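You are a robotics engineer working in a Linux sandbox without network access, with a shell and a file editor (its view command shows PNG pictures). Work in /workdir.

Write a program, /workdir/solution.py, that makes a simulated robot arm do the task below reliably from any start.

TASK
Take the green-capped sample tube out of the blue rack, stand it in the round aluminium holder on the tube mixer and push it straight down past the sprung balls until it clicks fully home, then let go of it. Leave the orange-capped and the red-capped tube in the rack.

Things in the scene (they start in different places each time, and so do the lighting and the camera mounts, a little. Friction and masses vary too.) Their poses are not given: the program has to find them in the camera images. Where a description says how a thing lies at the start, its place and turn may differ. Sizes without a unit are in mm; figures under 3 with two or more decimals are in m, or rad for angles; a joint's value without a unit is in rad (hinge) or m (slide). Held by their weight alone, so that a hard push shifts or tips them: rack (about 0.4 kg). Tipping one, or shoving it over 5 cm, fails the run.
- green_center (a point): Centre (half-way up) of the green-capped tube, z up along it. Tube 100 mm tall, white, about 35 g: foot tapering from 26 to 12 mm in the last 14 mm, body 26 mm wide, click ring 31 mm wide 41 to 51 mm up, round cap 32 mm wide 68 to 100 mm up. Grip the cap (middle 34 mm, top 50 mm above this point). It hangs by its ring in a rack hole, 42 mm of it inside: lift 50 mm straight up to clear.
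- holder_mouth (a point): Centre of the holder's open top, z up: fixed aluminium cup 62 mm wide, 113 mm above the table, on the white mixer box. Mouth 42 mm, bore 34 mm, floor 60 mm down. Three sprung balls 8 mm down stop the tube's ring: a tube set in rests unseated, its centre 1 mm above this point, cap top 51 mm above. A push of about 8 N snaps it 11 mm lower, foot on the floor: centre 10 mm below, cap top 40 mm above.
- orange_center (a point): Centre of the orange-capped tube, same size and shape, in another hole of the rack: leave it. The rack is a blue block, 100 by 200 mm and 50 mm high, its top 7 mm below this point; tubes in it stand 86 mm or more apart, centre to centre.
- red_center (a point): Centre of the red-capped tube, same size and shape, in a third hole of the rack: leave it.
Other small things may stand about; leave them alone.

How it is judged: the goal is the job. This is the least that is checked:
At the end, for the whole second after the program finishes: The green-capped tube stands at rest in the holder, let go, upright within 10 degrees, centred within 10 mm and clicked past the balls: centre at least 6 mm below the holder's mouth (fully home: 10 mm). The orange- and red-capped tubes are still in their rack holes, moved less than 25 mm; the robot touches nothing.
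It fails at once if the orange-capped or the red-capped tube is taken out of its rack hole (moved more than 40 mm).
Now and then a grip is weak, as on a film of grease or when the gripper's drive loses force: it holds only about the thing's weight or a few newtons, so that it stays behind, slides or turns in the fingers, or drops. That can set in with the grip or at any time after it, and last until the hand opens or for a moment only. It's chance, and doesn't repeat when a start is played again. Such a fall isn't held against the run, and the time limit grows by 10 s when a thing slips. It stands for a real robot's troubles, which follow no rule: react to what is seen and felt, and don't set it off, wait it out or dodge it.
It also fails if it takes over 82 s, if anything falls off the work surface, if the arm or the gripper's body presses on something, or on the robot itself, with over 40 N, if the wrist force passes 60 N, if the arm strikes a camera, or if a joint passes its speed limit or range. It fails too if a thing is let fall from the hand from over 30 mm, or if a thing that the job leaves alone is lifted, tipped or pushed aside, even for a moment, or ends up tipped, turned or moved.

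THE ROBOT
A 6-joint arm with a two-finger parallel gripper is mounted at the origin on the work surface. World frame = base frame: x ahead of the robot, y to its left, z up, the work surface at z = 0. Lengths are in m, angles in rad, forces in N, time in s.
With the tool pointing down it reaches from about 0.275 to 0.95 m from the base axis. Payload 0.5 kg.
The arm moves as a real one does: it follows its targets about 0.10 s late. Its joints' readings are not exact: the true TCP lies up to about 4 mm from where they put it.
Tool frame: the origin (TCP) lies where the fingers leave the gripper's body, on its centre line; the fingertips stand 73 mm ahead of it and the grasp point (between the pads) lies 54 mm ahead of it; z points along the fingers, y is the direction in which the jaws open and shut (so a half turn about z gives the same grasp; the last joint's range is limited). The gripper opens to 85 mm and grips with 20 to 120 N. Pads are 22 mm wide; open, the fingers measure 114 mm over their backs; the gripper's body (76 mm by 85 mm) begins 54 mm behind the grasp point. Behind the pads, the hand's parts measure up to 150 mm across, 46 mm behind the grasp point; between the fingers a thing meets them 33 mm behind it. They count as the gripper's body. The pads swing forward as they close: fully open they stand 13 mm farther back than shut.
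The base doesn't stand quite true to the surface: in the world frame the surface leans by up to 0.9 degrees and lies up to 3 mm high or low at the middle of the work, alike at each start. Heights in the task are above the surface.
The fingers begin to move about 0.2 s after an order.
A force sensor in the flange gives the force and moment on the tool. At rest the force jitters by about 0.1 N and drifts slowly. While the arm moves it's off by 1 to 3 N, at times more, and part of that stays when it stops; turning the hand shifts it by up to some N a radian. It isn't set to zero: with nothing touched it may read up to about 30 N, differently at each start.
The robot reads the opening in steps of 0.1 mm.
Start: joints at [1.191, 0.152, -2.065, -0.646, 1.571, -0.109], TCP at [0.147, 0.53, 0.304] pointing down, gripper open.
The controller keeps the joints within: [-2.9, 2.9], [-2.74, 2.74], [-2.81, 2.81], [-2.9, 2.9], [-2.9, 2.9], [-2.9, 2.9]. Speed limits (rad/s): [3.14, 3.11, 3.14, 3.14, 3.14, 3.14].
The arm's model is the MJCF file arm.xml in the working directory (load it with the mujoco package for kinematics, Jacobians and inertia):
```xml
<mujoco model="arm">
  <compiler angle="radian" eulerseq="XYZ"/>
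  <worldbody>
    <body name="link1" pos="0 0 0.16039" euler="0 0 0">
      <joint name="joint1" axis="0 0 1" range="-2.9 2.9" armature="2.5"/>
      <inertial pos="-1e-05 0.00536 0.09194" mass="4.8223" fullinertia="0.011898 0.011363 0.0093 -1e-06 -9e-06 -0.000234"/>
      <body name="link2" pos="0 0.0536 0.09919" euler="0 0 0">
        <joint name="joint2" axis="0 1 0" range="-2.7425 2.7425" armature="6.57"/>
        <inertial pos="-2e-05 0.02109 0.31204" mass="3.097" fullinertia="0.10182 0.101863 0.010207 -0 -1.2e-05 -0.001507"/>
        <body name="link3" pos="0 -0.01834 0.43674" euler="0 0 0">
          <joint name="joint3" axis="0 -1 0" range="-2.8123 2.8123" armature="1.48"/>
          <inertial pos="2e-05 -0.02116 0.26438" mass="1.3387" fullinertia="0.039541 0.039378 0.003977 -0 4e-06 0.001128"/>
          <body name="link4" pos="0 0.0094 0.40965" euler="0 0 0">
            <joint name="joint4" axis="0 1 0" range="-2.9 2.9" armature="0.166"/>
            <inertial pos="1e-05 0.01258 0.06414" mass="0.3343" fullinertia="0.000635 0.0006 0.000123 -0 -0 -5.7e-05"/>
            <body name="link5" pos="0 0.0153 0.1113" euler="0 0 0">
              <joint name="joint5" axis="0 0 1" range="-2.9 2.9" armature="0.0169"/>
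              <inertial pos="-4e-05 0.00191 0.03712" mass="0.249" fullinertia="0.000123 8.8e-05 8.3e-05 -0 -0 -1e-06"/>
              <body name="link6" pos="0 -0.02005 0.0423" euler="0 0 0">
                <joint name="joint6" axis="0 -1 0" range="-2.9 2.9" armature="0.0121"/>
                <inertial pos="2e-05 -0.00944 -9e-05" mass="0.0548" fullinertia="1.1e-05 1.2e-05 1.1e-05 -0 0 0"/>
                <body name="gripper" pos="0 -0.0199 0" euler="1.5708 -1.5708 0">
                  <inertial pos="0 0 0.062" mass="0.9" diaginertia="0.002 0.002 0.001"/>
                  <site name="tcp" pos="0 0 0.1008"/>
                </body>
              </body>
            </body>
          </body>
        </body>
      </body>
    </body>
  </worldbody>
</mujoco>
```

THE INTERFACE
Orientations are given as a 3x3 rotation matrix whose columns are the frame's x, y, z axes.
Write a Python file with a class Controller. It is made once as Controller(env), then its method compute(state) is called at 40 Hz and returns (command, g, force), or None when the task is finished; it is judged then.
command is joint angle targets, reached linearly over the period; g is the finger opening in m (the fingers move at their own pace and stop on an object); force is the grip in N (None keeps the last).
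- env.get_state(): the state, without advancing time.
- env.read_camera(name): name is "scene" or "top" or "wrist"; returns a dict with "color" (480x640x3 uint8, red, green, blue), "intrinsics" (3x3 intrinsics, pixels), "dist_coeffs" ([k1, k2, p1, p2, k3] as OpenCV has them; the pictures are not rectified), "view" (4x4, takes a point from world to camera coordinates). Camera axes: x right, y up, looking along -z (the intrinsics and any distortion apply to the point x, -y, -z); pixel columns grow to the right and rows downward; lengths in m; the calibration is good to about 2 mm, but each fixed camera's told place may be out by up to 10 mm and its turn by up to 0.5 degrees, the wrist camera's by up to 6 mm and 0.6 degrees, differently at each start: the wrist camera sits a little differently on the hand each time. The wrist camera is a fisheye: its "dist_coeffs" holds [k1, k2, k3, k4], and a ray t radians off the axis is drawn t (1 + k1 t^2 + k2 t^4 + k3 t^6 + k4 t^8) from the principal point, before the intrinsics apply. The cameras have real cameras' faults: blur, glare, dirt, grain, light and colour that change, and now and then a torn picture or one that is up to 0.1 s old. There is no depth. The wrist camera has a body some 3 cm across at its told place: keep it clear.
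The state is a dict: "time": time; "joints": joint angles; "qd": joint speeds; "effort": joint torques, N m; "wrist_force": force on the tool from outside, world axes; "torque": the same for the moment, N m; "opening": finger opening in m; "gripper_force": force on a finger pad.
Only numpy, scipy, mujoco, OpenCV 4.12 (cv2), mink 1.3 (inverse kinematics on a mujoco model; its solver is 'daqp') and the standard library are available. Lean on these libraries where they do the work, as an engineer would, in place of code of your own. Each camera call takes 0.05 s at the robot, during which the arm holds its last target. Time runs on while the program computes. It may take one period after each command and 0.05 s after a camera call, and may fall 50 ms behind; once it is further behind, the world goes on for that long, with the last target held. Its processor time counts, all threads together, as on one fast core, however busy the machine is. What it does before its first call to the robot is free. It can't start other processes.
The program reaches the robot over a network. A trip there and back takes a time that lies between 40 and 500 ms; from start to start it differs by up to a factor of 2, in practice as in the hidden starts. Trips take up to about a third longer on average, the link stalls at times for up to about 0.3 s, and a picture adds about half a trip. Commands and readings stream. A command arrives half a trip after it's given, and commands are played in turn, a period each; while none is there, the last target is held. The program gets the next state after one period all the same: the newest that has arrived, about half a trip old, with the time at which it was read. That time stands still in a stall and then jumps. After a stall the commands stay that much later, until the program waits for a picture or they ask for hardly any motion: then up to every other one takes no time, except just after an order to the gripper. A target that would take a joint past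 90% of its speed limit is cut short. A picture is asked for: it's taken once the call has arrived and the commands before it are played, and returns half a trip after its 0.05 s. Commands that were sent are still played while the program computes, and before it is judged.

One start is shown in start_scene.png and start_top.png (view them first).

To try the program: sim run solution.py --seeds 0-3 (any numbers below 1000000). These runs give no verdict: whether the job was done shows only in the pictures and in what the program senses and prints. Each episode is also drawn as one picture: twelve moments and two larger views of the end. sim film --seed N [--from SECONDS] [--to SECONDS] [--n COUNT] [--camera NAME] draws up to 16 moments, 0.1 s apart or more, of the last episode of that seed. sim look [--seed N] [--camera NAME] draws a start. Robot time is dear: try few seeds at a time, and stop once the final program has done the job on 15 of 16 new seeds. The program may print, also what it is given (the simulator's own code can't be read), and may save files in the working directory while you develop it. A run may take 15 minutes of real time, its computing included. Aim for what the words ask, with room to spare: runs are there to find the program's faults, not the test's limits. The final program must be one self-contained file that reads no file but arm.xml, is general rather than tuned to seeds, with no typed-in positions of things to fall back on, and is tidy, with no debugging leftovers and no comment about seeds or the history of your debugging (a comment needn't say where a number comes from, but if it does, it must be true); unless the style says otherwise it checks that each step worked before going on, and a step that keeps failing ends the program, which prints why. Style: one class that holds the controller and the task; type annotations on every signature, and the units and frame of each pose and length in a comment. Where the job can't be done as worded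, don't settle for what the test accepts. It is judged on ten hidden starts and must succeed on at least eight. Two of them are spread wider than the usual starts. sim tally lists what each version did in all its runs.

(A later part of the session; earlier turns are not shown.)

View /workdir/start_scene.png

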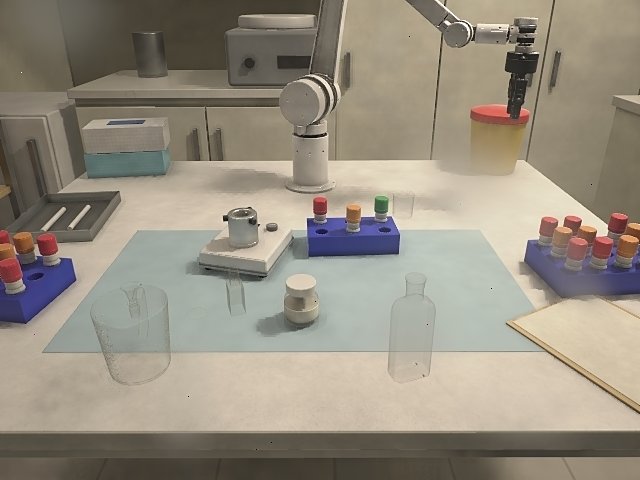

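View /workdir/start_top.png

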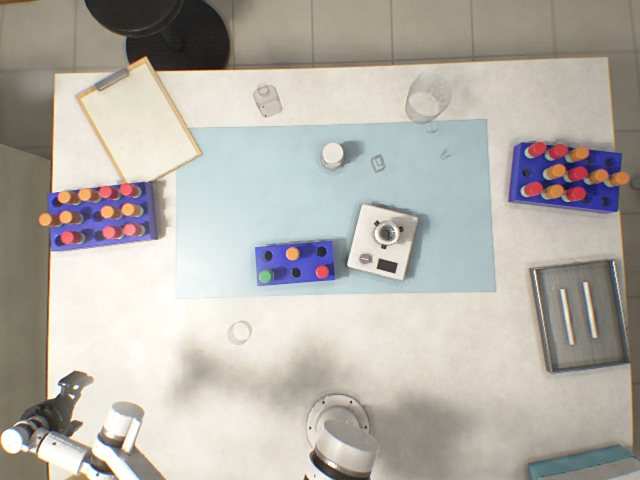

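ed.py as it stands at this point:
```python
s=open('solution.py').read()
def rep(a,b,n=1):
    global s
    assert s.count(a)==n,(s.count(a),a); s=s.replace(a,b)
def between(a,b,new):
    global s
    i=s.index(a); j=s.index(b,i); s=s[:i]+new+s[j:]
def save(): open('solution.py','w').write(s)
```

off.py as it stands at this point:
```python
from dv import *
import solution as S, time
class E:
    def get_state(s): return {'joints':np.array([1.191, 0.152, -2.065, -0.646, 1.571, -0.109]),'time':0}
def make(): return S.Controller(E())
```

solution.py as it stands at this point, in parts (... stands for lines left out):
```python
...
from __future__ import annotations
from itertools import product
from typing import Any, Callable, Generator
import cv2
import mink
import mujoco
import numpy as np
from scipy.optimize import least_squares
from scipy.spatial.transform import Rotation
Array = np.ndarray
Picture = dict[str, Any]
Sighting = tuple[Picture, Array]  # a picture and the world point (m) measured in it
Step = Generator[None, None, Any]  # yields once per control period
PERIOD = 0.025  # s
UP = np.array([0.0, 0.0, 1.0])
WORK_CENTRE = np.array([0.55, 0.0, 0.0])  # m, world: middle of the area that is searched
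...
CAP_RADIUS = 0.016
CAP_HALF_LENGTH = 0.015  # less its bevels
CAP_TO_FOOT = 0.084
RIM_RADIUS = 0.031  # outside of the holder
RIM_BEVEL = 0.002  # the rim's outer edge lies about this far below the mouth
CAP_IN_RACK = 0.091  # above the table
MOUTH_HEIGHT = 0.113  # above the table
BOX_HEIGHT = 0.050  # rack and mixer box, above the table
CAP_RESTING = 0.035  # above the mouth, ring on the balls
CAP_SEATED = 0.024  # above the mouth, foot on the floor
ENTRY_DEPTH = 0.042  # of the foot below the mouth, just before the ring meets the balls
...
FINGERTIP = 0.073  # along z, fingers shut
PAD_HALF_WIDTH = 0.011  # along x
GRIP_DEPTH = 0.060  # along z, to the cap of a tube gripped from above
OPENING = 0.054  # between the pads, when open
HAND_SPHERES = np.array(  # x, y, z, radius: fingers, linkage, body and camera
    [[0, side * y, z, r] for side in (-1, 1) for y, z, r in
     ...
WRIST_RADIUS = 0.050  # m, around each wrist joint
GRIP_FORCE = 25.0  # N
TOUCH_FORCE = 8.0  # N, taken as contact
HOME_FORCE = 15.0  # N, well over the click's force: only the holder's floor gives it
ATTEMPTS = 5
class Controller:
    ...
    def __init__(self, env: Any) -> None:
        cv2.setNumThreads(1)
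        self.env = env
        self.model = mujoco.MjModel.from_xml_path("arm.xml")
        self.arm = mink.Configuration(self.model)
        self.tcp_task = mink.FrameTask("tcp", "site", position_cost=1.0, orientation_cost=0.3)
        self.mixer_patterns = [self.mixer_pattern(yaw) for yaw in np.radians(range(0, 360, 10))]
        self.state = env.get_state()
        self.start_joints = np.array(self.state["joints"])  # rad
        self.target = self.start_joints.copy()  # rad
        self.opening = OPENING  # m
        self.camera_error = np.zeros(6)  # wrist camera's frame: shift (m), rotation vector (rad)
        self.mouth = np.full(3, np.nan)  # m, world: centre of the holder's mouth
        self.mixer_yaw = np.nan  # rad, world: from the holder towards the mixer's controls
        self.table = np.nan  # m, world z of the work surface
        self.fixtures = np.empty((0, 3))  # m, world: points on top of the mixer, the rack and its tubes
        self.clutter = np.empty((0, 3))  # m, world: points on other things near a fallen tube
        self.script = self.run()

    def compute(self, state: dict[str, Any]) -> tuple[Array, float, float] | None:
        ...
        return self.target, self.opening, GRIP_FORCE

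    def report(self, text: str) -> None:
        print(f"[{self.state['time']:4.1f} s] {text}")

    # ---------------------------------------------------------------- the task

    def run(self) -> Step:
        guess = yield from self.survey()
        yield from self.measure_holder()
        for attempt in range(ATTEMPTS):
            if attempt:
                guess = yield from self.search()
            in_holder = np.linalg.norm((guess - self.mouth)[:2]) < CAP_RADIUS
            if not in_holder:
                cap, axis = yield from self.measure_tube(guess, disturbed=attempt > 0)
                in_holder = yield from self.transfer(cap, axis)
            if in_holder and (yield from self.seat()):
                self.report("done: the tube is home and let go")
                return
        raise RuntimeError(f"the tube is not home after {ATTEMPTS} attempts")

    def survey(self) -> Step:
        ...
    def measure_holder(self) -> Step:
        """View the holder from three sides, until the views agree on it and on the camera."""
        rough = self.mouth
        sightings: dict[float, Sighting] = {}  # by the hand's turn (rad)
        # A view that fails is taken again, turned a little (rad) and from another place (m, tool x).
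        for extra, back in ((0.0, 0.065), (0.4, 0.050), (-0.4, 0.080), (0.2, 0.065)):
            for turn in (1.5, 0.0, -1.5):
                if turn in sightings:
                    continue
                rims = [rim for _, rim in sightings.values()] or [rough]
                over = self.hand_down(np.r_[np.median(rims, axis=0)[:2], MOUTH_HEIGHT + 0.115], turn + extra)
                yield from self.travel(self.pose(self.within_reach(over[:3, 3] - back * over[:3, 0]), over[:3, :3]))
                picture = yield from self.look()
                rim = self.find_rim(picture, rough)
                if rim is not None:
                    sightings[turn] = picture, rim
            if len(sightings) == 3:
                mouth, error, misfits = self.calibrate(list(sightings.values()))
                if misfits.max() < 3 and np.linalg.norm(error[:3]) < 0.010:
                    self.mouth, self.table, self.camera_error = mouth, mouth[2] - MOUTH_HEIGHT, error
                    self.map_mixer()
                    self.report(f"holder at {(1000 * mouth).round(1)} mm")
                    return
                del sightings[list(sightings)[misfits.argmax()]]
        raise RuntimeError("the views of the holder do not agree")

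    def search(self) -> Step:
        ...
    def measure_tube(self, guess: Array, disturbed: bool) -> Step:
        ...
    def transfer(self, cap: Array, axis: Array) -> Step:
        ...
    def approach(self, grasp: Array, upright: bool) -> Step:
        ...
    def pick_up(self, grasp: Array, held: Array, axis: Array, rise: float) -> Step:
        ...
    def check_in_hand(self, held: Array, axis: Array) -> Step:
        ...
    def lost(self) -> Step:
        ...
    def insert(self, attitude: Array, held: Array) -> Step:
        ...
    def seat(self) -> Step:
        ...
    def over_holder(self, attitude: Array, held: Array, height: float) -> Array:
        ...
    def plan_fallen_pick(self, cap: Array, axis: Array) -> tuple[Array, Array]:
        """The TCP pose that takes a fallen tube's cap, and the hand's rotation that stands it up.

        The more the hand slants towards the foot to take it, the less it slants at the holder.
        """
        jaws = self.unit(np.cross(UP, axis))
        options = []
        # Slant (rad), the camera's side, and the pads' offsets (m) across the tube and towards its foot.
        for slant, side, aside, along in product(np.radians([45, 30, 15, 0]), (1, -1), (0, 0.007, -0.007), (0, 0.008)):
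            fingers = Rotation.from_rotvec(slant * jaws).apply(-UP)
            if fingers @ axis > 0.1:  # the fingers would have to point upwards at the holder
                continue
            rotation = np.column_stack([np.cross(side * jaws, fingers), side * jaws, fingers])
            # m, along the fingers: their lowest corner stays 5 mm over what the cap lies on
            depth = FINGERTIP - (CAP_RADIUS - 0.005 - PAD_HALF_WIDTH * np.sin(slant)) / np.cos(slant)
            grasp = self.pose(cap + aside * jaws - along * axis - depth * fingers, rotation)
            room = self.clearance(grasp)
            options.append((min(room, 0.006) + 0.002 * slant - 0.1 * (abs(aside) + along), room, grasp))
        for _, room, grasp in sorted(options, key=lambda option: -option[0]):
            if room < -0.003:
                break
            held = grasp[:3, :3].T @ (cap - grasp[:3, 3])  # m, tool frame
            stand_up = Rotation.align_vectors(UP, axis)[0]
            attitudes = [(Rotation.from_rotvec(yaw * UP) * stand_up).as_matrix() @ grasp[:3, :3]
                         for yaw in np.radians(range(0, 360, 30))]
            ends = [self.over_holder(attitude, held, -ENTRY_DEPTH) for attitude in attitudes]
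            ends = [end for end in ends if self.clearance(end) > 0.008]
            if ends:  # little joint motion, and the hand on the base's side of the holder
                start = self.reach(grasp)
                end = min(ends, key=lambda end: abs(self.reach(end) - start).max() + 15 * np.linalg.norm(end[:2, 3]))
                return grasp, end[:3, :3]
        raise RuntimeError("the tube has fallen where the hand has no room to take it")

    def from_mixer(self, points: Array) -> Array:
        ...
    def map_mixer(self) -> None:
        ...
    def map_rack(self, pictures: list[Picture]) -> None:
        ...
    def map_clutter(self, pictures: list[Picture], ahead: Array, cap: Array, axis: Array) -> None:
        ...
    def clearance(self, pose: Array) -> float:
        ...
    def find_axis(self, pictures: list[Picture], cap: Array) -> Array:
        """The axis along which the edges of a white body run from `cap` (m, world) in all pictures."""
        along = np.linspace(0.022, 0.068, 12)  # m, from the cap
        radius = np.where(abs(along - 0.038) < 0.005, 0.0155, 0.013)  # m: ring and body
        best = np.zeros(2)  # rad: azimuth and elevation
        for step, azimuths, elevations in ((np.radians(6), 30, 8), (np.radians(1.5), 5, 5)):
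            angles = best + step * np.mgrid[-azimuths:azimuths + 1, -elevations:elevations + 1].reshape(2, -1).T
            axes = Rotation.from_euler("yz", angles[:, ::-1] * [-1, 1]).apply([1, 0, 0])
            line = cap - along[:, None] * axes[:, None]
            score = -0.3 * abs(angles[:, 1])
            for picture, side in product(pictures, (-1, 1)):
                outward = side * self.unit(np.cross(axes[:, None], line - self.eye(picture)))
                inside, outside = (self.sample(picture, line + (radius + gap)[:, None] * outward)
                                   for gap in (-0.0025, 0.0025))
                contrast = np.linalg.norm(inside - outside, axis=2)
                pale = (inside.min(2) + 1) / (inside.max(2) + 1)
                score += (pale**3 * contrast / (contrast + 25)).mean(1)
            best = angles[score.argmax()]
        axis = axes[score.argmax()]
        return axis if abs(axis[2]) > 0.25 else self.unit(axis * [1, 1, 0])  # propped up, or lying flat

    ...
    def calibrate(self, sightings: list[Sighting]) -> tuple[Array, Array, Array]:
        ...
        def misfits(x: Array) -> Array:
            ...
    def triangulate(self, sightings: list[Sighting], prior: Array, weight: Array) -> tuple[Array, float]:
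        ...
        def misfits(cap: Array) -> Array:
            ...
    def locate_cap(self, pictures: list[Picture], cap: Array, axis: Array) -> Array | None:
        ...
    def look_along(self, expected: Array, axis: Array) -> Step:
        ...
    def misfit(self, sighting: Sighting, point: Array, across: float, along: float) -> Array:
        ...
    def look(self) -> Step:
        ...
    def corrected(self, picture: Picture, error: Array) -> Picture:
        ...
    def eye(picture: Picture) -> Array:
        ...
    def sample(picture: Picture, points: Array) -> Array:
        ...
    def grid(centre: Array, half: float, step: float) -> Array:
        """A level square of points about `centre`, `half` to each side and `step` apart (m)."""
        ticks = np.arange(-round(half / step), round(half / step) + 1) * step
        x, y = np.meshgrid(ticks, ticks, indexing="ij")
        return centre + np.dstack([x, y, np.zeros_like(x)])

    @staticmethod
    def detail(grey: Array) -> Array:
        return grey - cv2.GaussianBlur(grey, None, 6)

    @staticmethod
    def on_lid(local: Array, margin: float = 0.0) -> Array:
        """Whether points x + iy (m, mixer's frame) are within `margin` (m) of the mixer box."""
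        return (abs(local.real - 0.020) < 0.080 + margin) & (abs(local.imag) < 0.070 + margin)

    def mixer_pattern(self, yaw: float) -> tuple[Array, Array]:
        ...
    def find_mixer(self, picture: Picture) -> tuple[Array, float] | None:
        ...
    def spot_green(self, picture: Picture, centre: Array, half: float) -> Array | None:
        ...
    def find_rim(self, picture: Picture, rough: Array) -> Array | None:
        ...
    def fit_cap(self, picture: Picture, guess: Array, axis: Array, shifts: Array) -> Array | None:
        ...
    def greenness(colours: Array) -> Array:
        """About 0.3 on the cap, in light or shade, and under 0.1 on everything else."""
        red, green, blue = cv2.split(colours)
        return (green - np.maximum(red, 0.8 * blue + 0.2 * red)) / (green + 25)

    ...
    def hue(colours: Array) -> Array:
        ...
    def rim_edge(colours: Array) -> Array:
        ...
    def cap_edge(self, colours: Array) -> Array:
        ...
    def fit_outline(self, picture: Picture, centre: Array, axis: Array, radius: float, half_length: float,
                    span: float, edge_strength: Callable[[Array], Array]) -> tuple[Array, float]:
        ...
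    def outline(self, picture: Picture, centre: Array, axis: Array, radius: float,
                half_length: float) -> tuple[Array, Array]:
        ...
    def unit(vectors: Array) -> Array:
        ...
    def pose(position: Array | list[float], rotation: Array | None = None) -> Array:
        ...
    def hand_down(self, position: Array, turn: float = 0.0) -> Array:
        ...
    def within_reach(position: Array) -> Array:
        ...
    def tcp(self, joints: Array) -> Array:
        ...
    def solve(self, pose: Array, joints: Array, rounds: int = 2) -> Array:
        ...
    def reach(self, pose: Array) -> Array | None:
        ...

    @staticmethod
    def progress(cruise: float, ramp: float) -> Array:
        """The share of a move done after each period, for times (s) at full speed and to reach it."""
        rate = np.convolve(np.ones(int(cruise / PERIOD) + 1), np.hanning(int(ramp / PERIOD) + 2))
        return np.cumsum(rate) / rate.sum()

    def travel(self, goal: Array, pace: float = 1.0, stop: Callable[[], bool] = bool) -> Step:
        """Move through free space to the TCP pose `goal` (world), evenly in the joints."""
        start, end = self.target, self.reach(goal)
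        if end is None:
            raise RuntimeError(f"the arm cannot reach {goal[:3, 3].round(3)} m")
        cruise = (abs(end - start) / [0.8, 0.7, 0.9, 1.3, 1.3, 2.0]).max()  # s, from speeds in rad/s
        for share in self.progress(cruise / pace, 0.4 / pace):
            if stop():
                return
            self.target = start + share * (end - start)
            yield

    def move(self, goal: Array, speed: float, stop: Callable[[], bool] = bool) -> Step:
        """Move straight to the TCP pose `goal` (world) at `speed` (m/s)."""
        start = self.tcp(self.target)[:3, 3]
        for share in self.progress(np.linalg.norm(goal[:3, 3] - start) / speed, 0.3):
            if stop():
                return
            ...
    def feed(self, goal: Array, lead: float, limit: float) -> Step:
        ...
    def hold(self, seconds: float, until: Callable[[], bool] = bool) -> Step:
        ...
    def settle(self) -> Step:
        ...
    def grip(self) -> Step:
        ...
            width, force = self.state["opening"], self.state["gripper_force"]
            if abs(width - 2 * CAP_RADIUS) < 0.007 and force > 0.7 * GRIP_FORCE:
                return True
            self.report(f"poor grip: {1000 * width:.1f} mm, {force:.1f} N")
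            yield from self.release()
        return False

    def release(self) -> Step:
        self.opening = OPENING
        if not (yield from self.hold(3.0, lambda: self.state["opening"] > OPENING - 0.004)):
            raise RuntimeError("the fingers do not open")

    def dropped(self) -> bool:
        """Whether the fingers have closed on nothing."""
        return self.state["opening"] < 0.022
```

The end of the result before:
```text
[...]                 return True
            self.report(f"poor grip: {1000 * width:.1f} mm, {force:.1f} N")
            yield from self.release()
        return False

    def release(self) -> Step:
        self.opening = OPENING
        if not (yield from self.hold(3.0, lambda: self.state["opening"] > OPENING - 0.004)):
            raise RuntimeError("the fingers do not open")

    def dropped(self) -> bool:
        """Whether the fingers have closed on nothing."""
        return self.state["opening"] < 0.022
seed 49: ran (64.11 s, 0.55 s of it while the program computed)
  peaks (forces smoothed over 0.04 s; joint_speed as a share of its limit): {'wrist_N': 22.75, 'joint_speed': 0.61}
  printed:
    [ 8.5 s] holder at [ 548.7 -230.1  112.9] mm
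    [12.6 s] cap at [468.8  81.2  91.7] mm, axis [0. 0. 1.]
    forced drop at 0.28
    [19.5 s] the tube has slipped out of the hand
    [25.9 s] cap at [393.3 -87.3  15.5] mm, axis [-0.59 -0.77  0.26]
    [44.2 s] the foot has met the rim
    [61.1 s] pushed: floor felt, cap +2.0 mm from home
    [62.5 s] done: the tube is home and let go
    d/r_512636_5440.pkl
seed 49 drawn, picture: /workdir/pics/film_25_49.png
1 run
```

```bash
cd /workdir; python - <<'E'
from ed import *
rep('''        return axis if abs(axis[2]) > 0.25 else self.unit(axis * [1, 1, 0])  # propped up, or lying flat
''','''        propped_up = abs(axis[2]) > 0.25 and cap[2] - CAP_TO_FOOT * axis[2] > self.table
        return axis if propped_up else self.unit(axis * [1, 1, 0])
''')
rep("About 0.3 on the cap, in light or shade, and under 0.1 on everything else.","High on the green cap, in light or shade, and low on everything else.")
rep("Callable[[], bool] = bool)","Callable[[], bool] = lambda: False)",3)
rep("    def detail(grey: Array) -> Array:\n","    def detail(grey: Array) -> Array:\n        \"\"\"The picture without its slow changes of brightness.\"\"\"\n")
rep("    def release(self) -> Step:\n","    def release(self) -> Step:\n        \"\"\"Open the fingers and check that they do.\"\"\"\n")
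rep("    def run(self) -> Step:\n","    def run(self) -> Step:\n        \"\"\"The whole task. After a step that fails, the tube is looked for and taken from there.\"\"\"\n")
save()
E
cat solution.py wrap.txt drop.txt | sed 's/np.radians(\[45, 30, 15, 0\])/np.radians([0])/' > devdrop.py; sim run devdrop.py --seeds 48
```

```text
seed 48: stopped at 92.01 s: out of time (92.01 s, 0.71 s of it while the program computed)
  peaks (forces smoothed over 0.04 s; joint_speed as a share of its limit): {'wrist_N': 24.62, 'joint_speed': 0.61}
  printed:
    [ 8.7 s] holder at [ 548.3 -144.7  111.8] mm
    [12.9 s] cap at [393.7 203.5  91.1] mm, axis [0. 0. 1.]
    forced drop at 0.68
    [22.4 s] the tube has slipped out of the hand
    [28.5 s] cap at [553.3  31.4  16.2] mm, axis [0.08 1.   0.  ]
    [47.6 s] the foot has met the rim
    [60.3 s] poor grip: 17.0 mm, 0.0 N
    [61.9 s] poor grip: 19.4 mm, 0.0 N
    [68.2 s] cap at [662.7  52.8  14.6] mm, axis [ 0.73 -0.69 -0.  ]
seed 48 drawn, picture: /workdir/pics/film_26_48.png
1 run
```

```bash
cd /workdir; sim film --seed 48 --from 42 --to 58 --n 16
```

View /workdir/pics/part_3_48.png

View /workdir/pics/film_26_48.png

```text
picture: /workdir/pics/part_3_48.png
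```

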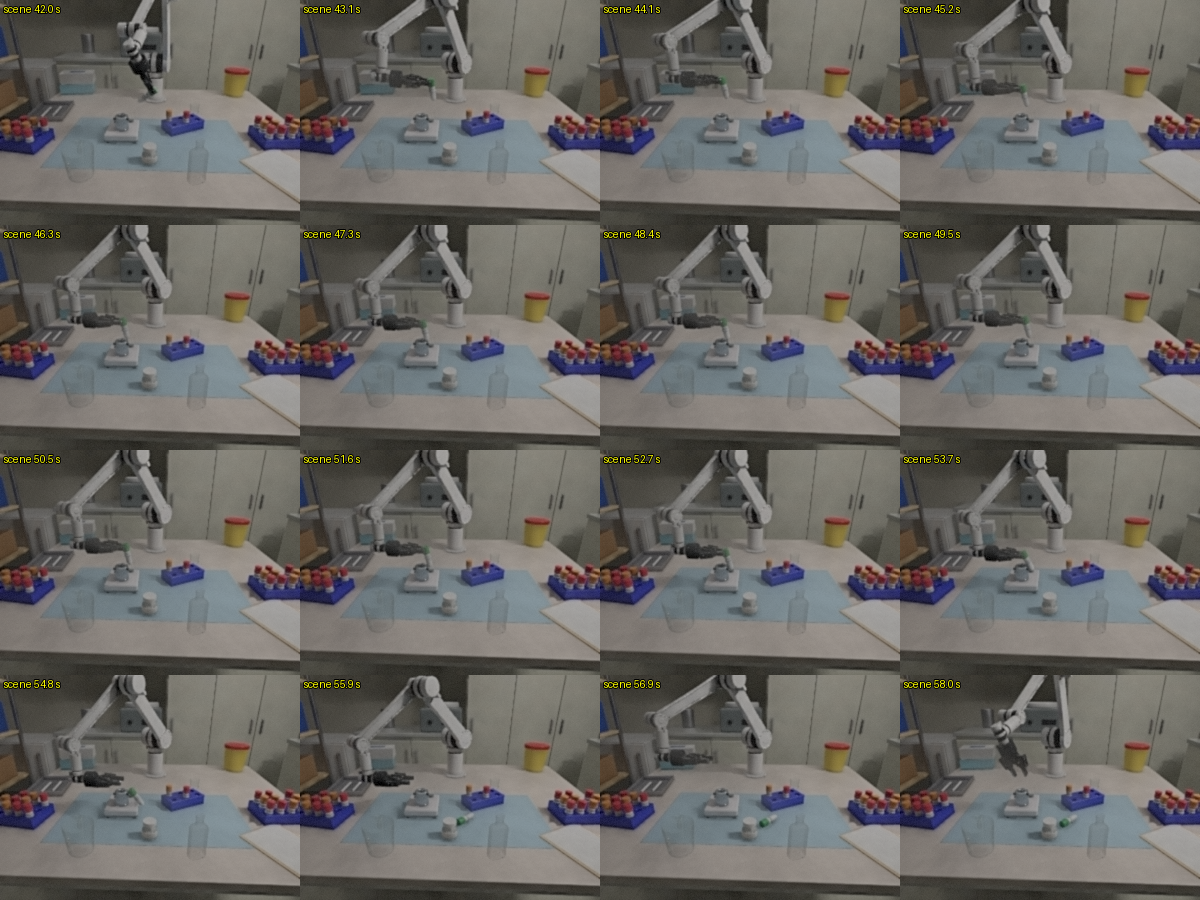

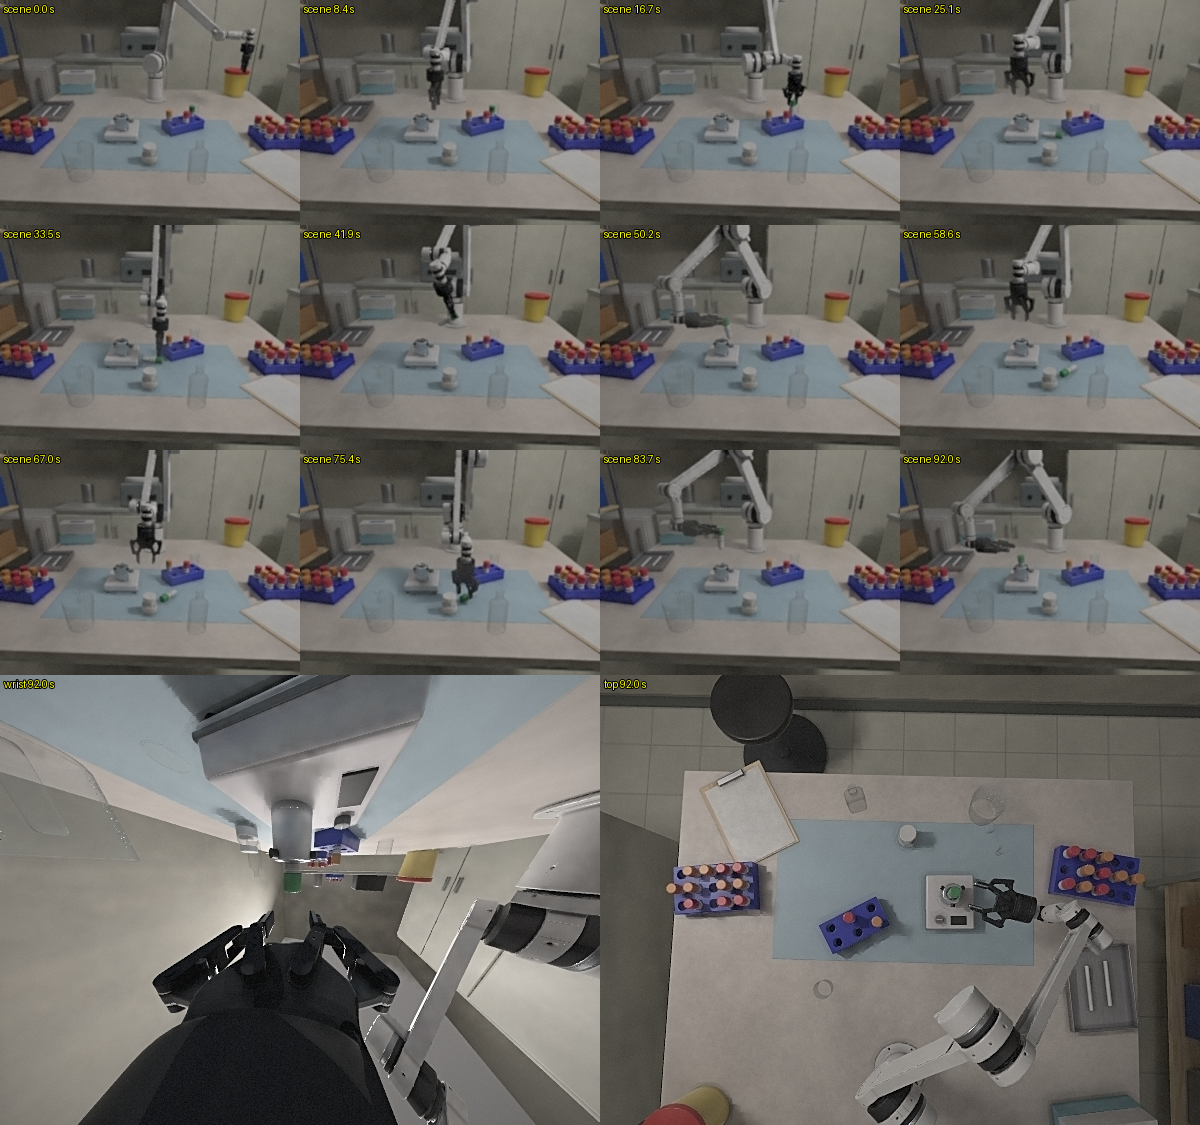

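```bash
cd /workdir; cat > off7.py <<'E'
from off import *
from scipy.spatial.transform import Rotation
c=make(); ims=[]
def scores(P,cap,axes):
    along=np.linspace(0.020,0.082,32); radius=np.interp(along,[0.031,0.035,0.041,0.045,0.070,0.084],[.013,.0155,.0155,.013,.013,.006])
    line=cap-along[:,None]*axes[:,None]; sc=0
    for side in (-1,1):
        out=side*c.unit(np.cross(axes[:,None],line-c.eye(P)))
        i,o=(c.sample(P,line+(radius+g)[:,None]*out) for g in (-0.0015,0.0015))
        con=np.linalg.norm(i-o,axis=2); pale=(i.min(2)+1)/(i.max(2)+1)
        sc=sc+(pale**3*con/(con+25)).mean(1)
    return sc,line,out,radius
for f in sorted(glob.glob('d/r_*')):
    p,l,v=pickle.load(open(f,'rb'))
    if 'table' not in v: continue
    W=[q for q in p if q['name']=='wrist' and 0.024<q['state']['opening']<0.035]
    for n,q in enumerate(W):
        T=fk(q['state']['joints']); R=T[:3,:3]
        over=np.linalg.norm((T[:3,3]-v['mouth'])[:2])<0.075 and n>0
        if not over: continue
        axt=R.T@S.UP
        for k in (n-1,n):
            q=W[k]; T=fk(q['state']['joints']); R=T[:3,:3]; P=c.corrected(q,v['camera_error'])
            held=np.array([0,0,0.06]) if axt[2]<-0.99 else (fk(W[n]['state']['joints'])[:3,:3].T@(v['mouth']+[0,0,0]-fk(W[n]['state']['joints'])[:3,3]))
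            if axt[2]>=-0.99:
                h=0.08 if (held@axt)<-0.13 else 0.03; held=held+axt*(h+0.084)
            e=R@held+T[:3,3]; ax=R@axt
            seen=c.fit_cap(P,e,ax,np.outer(np.arange(-0.03,0.03,0.002),ax))
            if seen is None: print(f,'none'); continue
            cap,m=c.triangulate([(P,seen)],e,(np.eye(3)-0.95*np.outer(ax,ax))/0.001)
            tau=np.radians(np.arange(-40,41,2)); axes=Rotation.from_rotvec(np.outer(tau,R[:,1])).apply(ax)
            sc,line,out,rad=scores(P,cap,axes); b=sc.argmax()
            print(f,k,'slant',round(np.degrees(np.arccos(-axt[2]))*np.sign(-axt[0])),held.round(3),'turn',np.degrees(tau[b]).round(),sc.max().round(2),sc[20].round(2))
            im=cv2.resize(q['color'][150:310,260:380,::-1],None,fx=2,fy=2,interpolation=2)
            for s in (-1,1):
                for u in project(P,line[b]+s*rad[:,None]*out[b])[::2]: cv2.circle(im,tuple(((u-[260,150]+.5)*2).astype(int).tolist()),1,(0,0,255),-1)
            cv2.putText(im,f"{np.degrees(tau[b]):.0f}",(5,20),0,0.7,(0,0,255),2); ims.append(im)
ims+=[ims[0]*0]*(-len(ims)%8); cv2.imwrite('m.png',np.vstack([np.hstack(ims[i:i+8]) for i in range(0,len(ims),8)]))
E
python off7.py
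```

View /workdir/m.png

```text
d/r_120147_4960.pkl 1 slant 75 [-0.048  0.     0.052] turn 12.0 0.53 0.51
d/r_120147_4960.pkl 2 slant 75 [-0.048  0.     0.052] turn 6.0 0.44 0.39
d/r_124211_5530.pkl 1 slant 60 [0.    0.    0.067] turn -8.0 0.62 0.5
d/r_124211_5530.pkl 2 slant 60 [0.    0.    0.067] turn -2.0 0.68 0.66
d/r_237844_5530.pkl none
d/r_237844_5530.pkl 2 slant 75 [-0.048 -0.     0.052] turn 4.0 0.44 0.42
d/r_512636_5440.pkl 1 slant 30 [-0.     0.     0.068] turn 6.0 0.83 0.79
d/r_512636_5440.pkl 2 slant 30 [-0.     0.     0.068] turn 14.0 0.96 0.72
d/r_58266_5860.pkl 2 slant 45 [-0.035 -0.     0.033] turn 8.0 0.53 0.46
d/r_58266_5860.pkl 3 slant 45 [-0.035 -0.     0.033] turn 6.0 0.62 0.55
d/r_697887_4960.pkl 1 slant 90 [-0.    -0.     0.062] turn 0.0 0.78 0.78
d/r_697887_4960.pkl 2 slant 90 [-0.    -0.     0.062] turn 2.0 1.0 1.0
```

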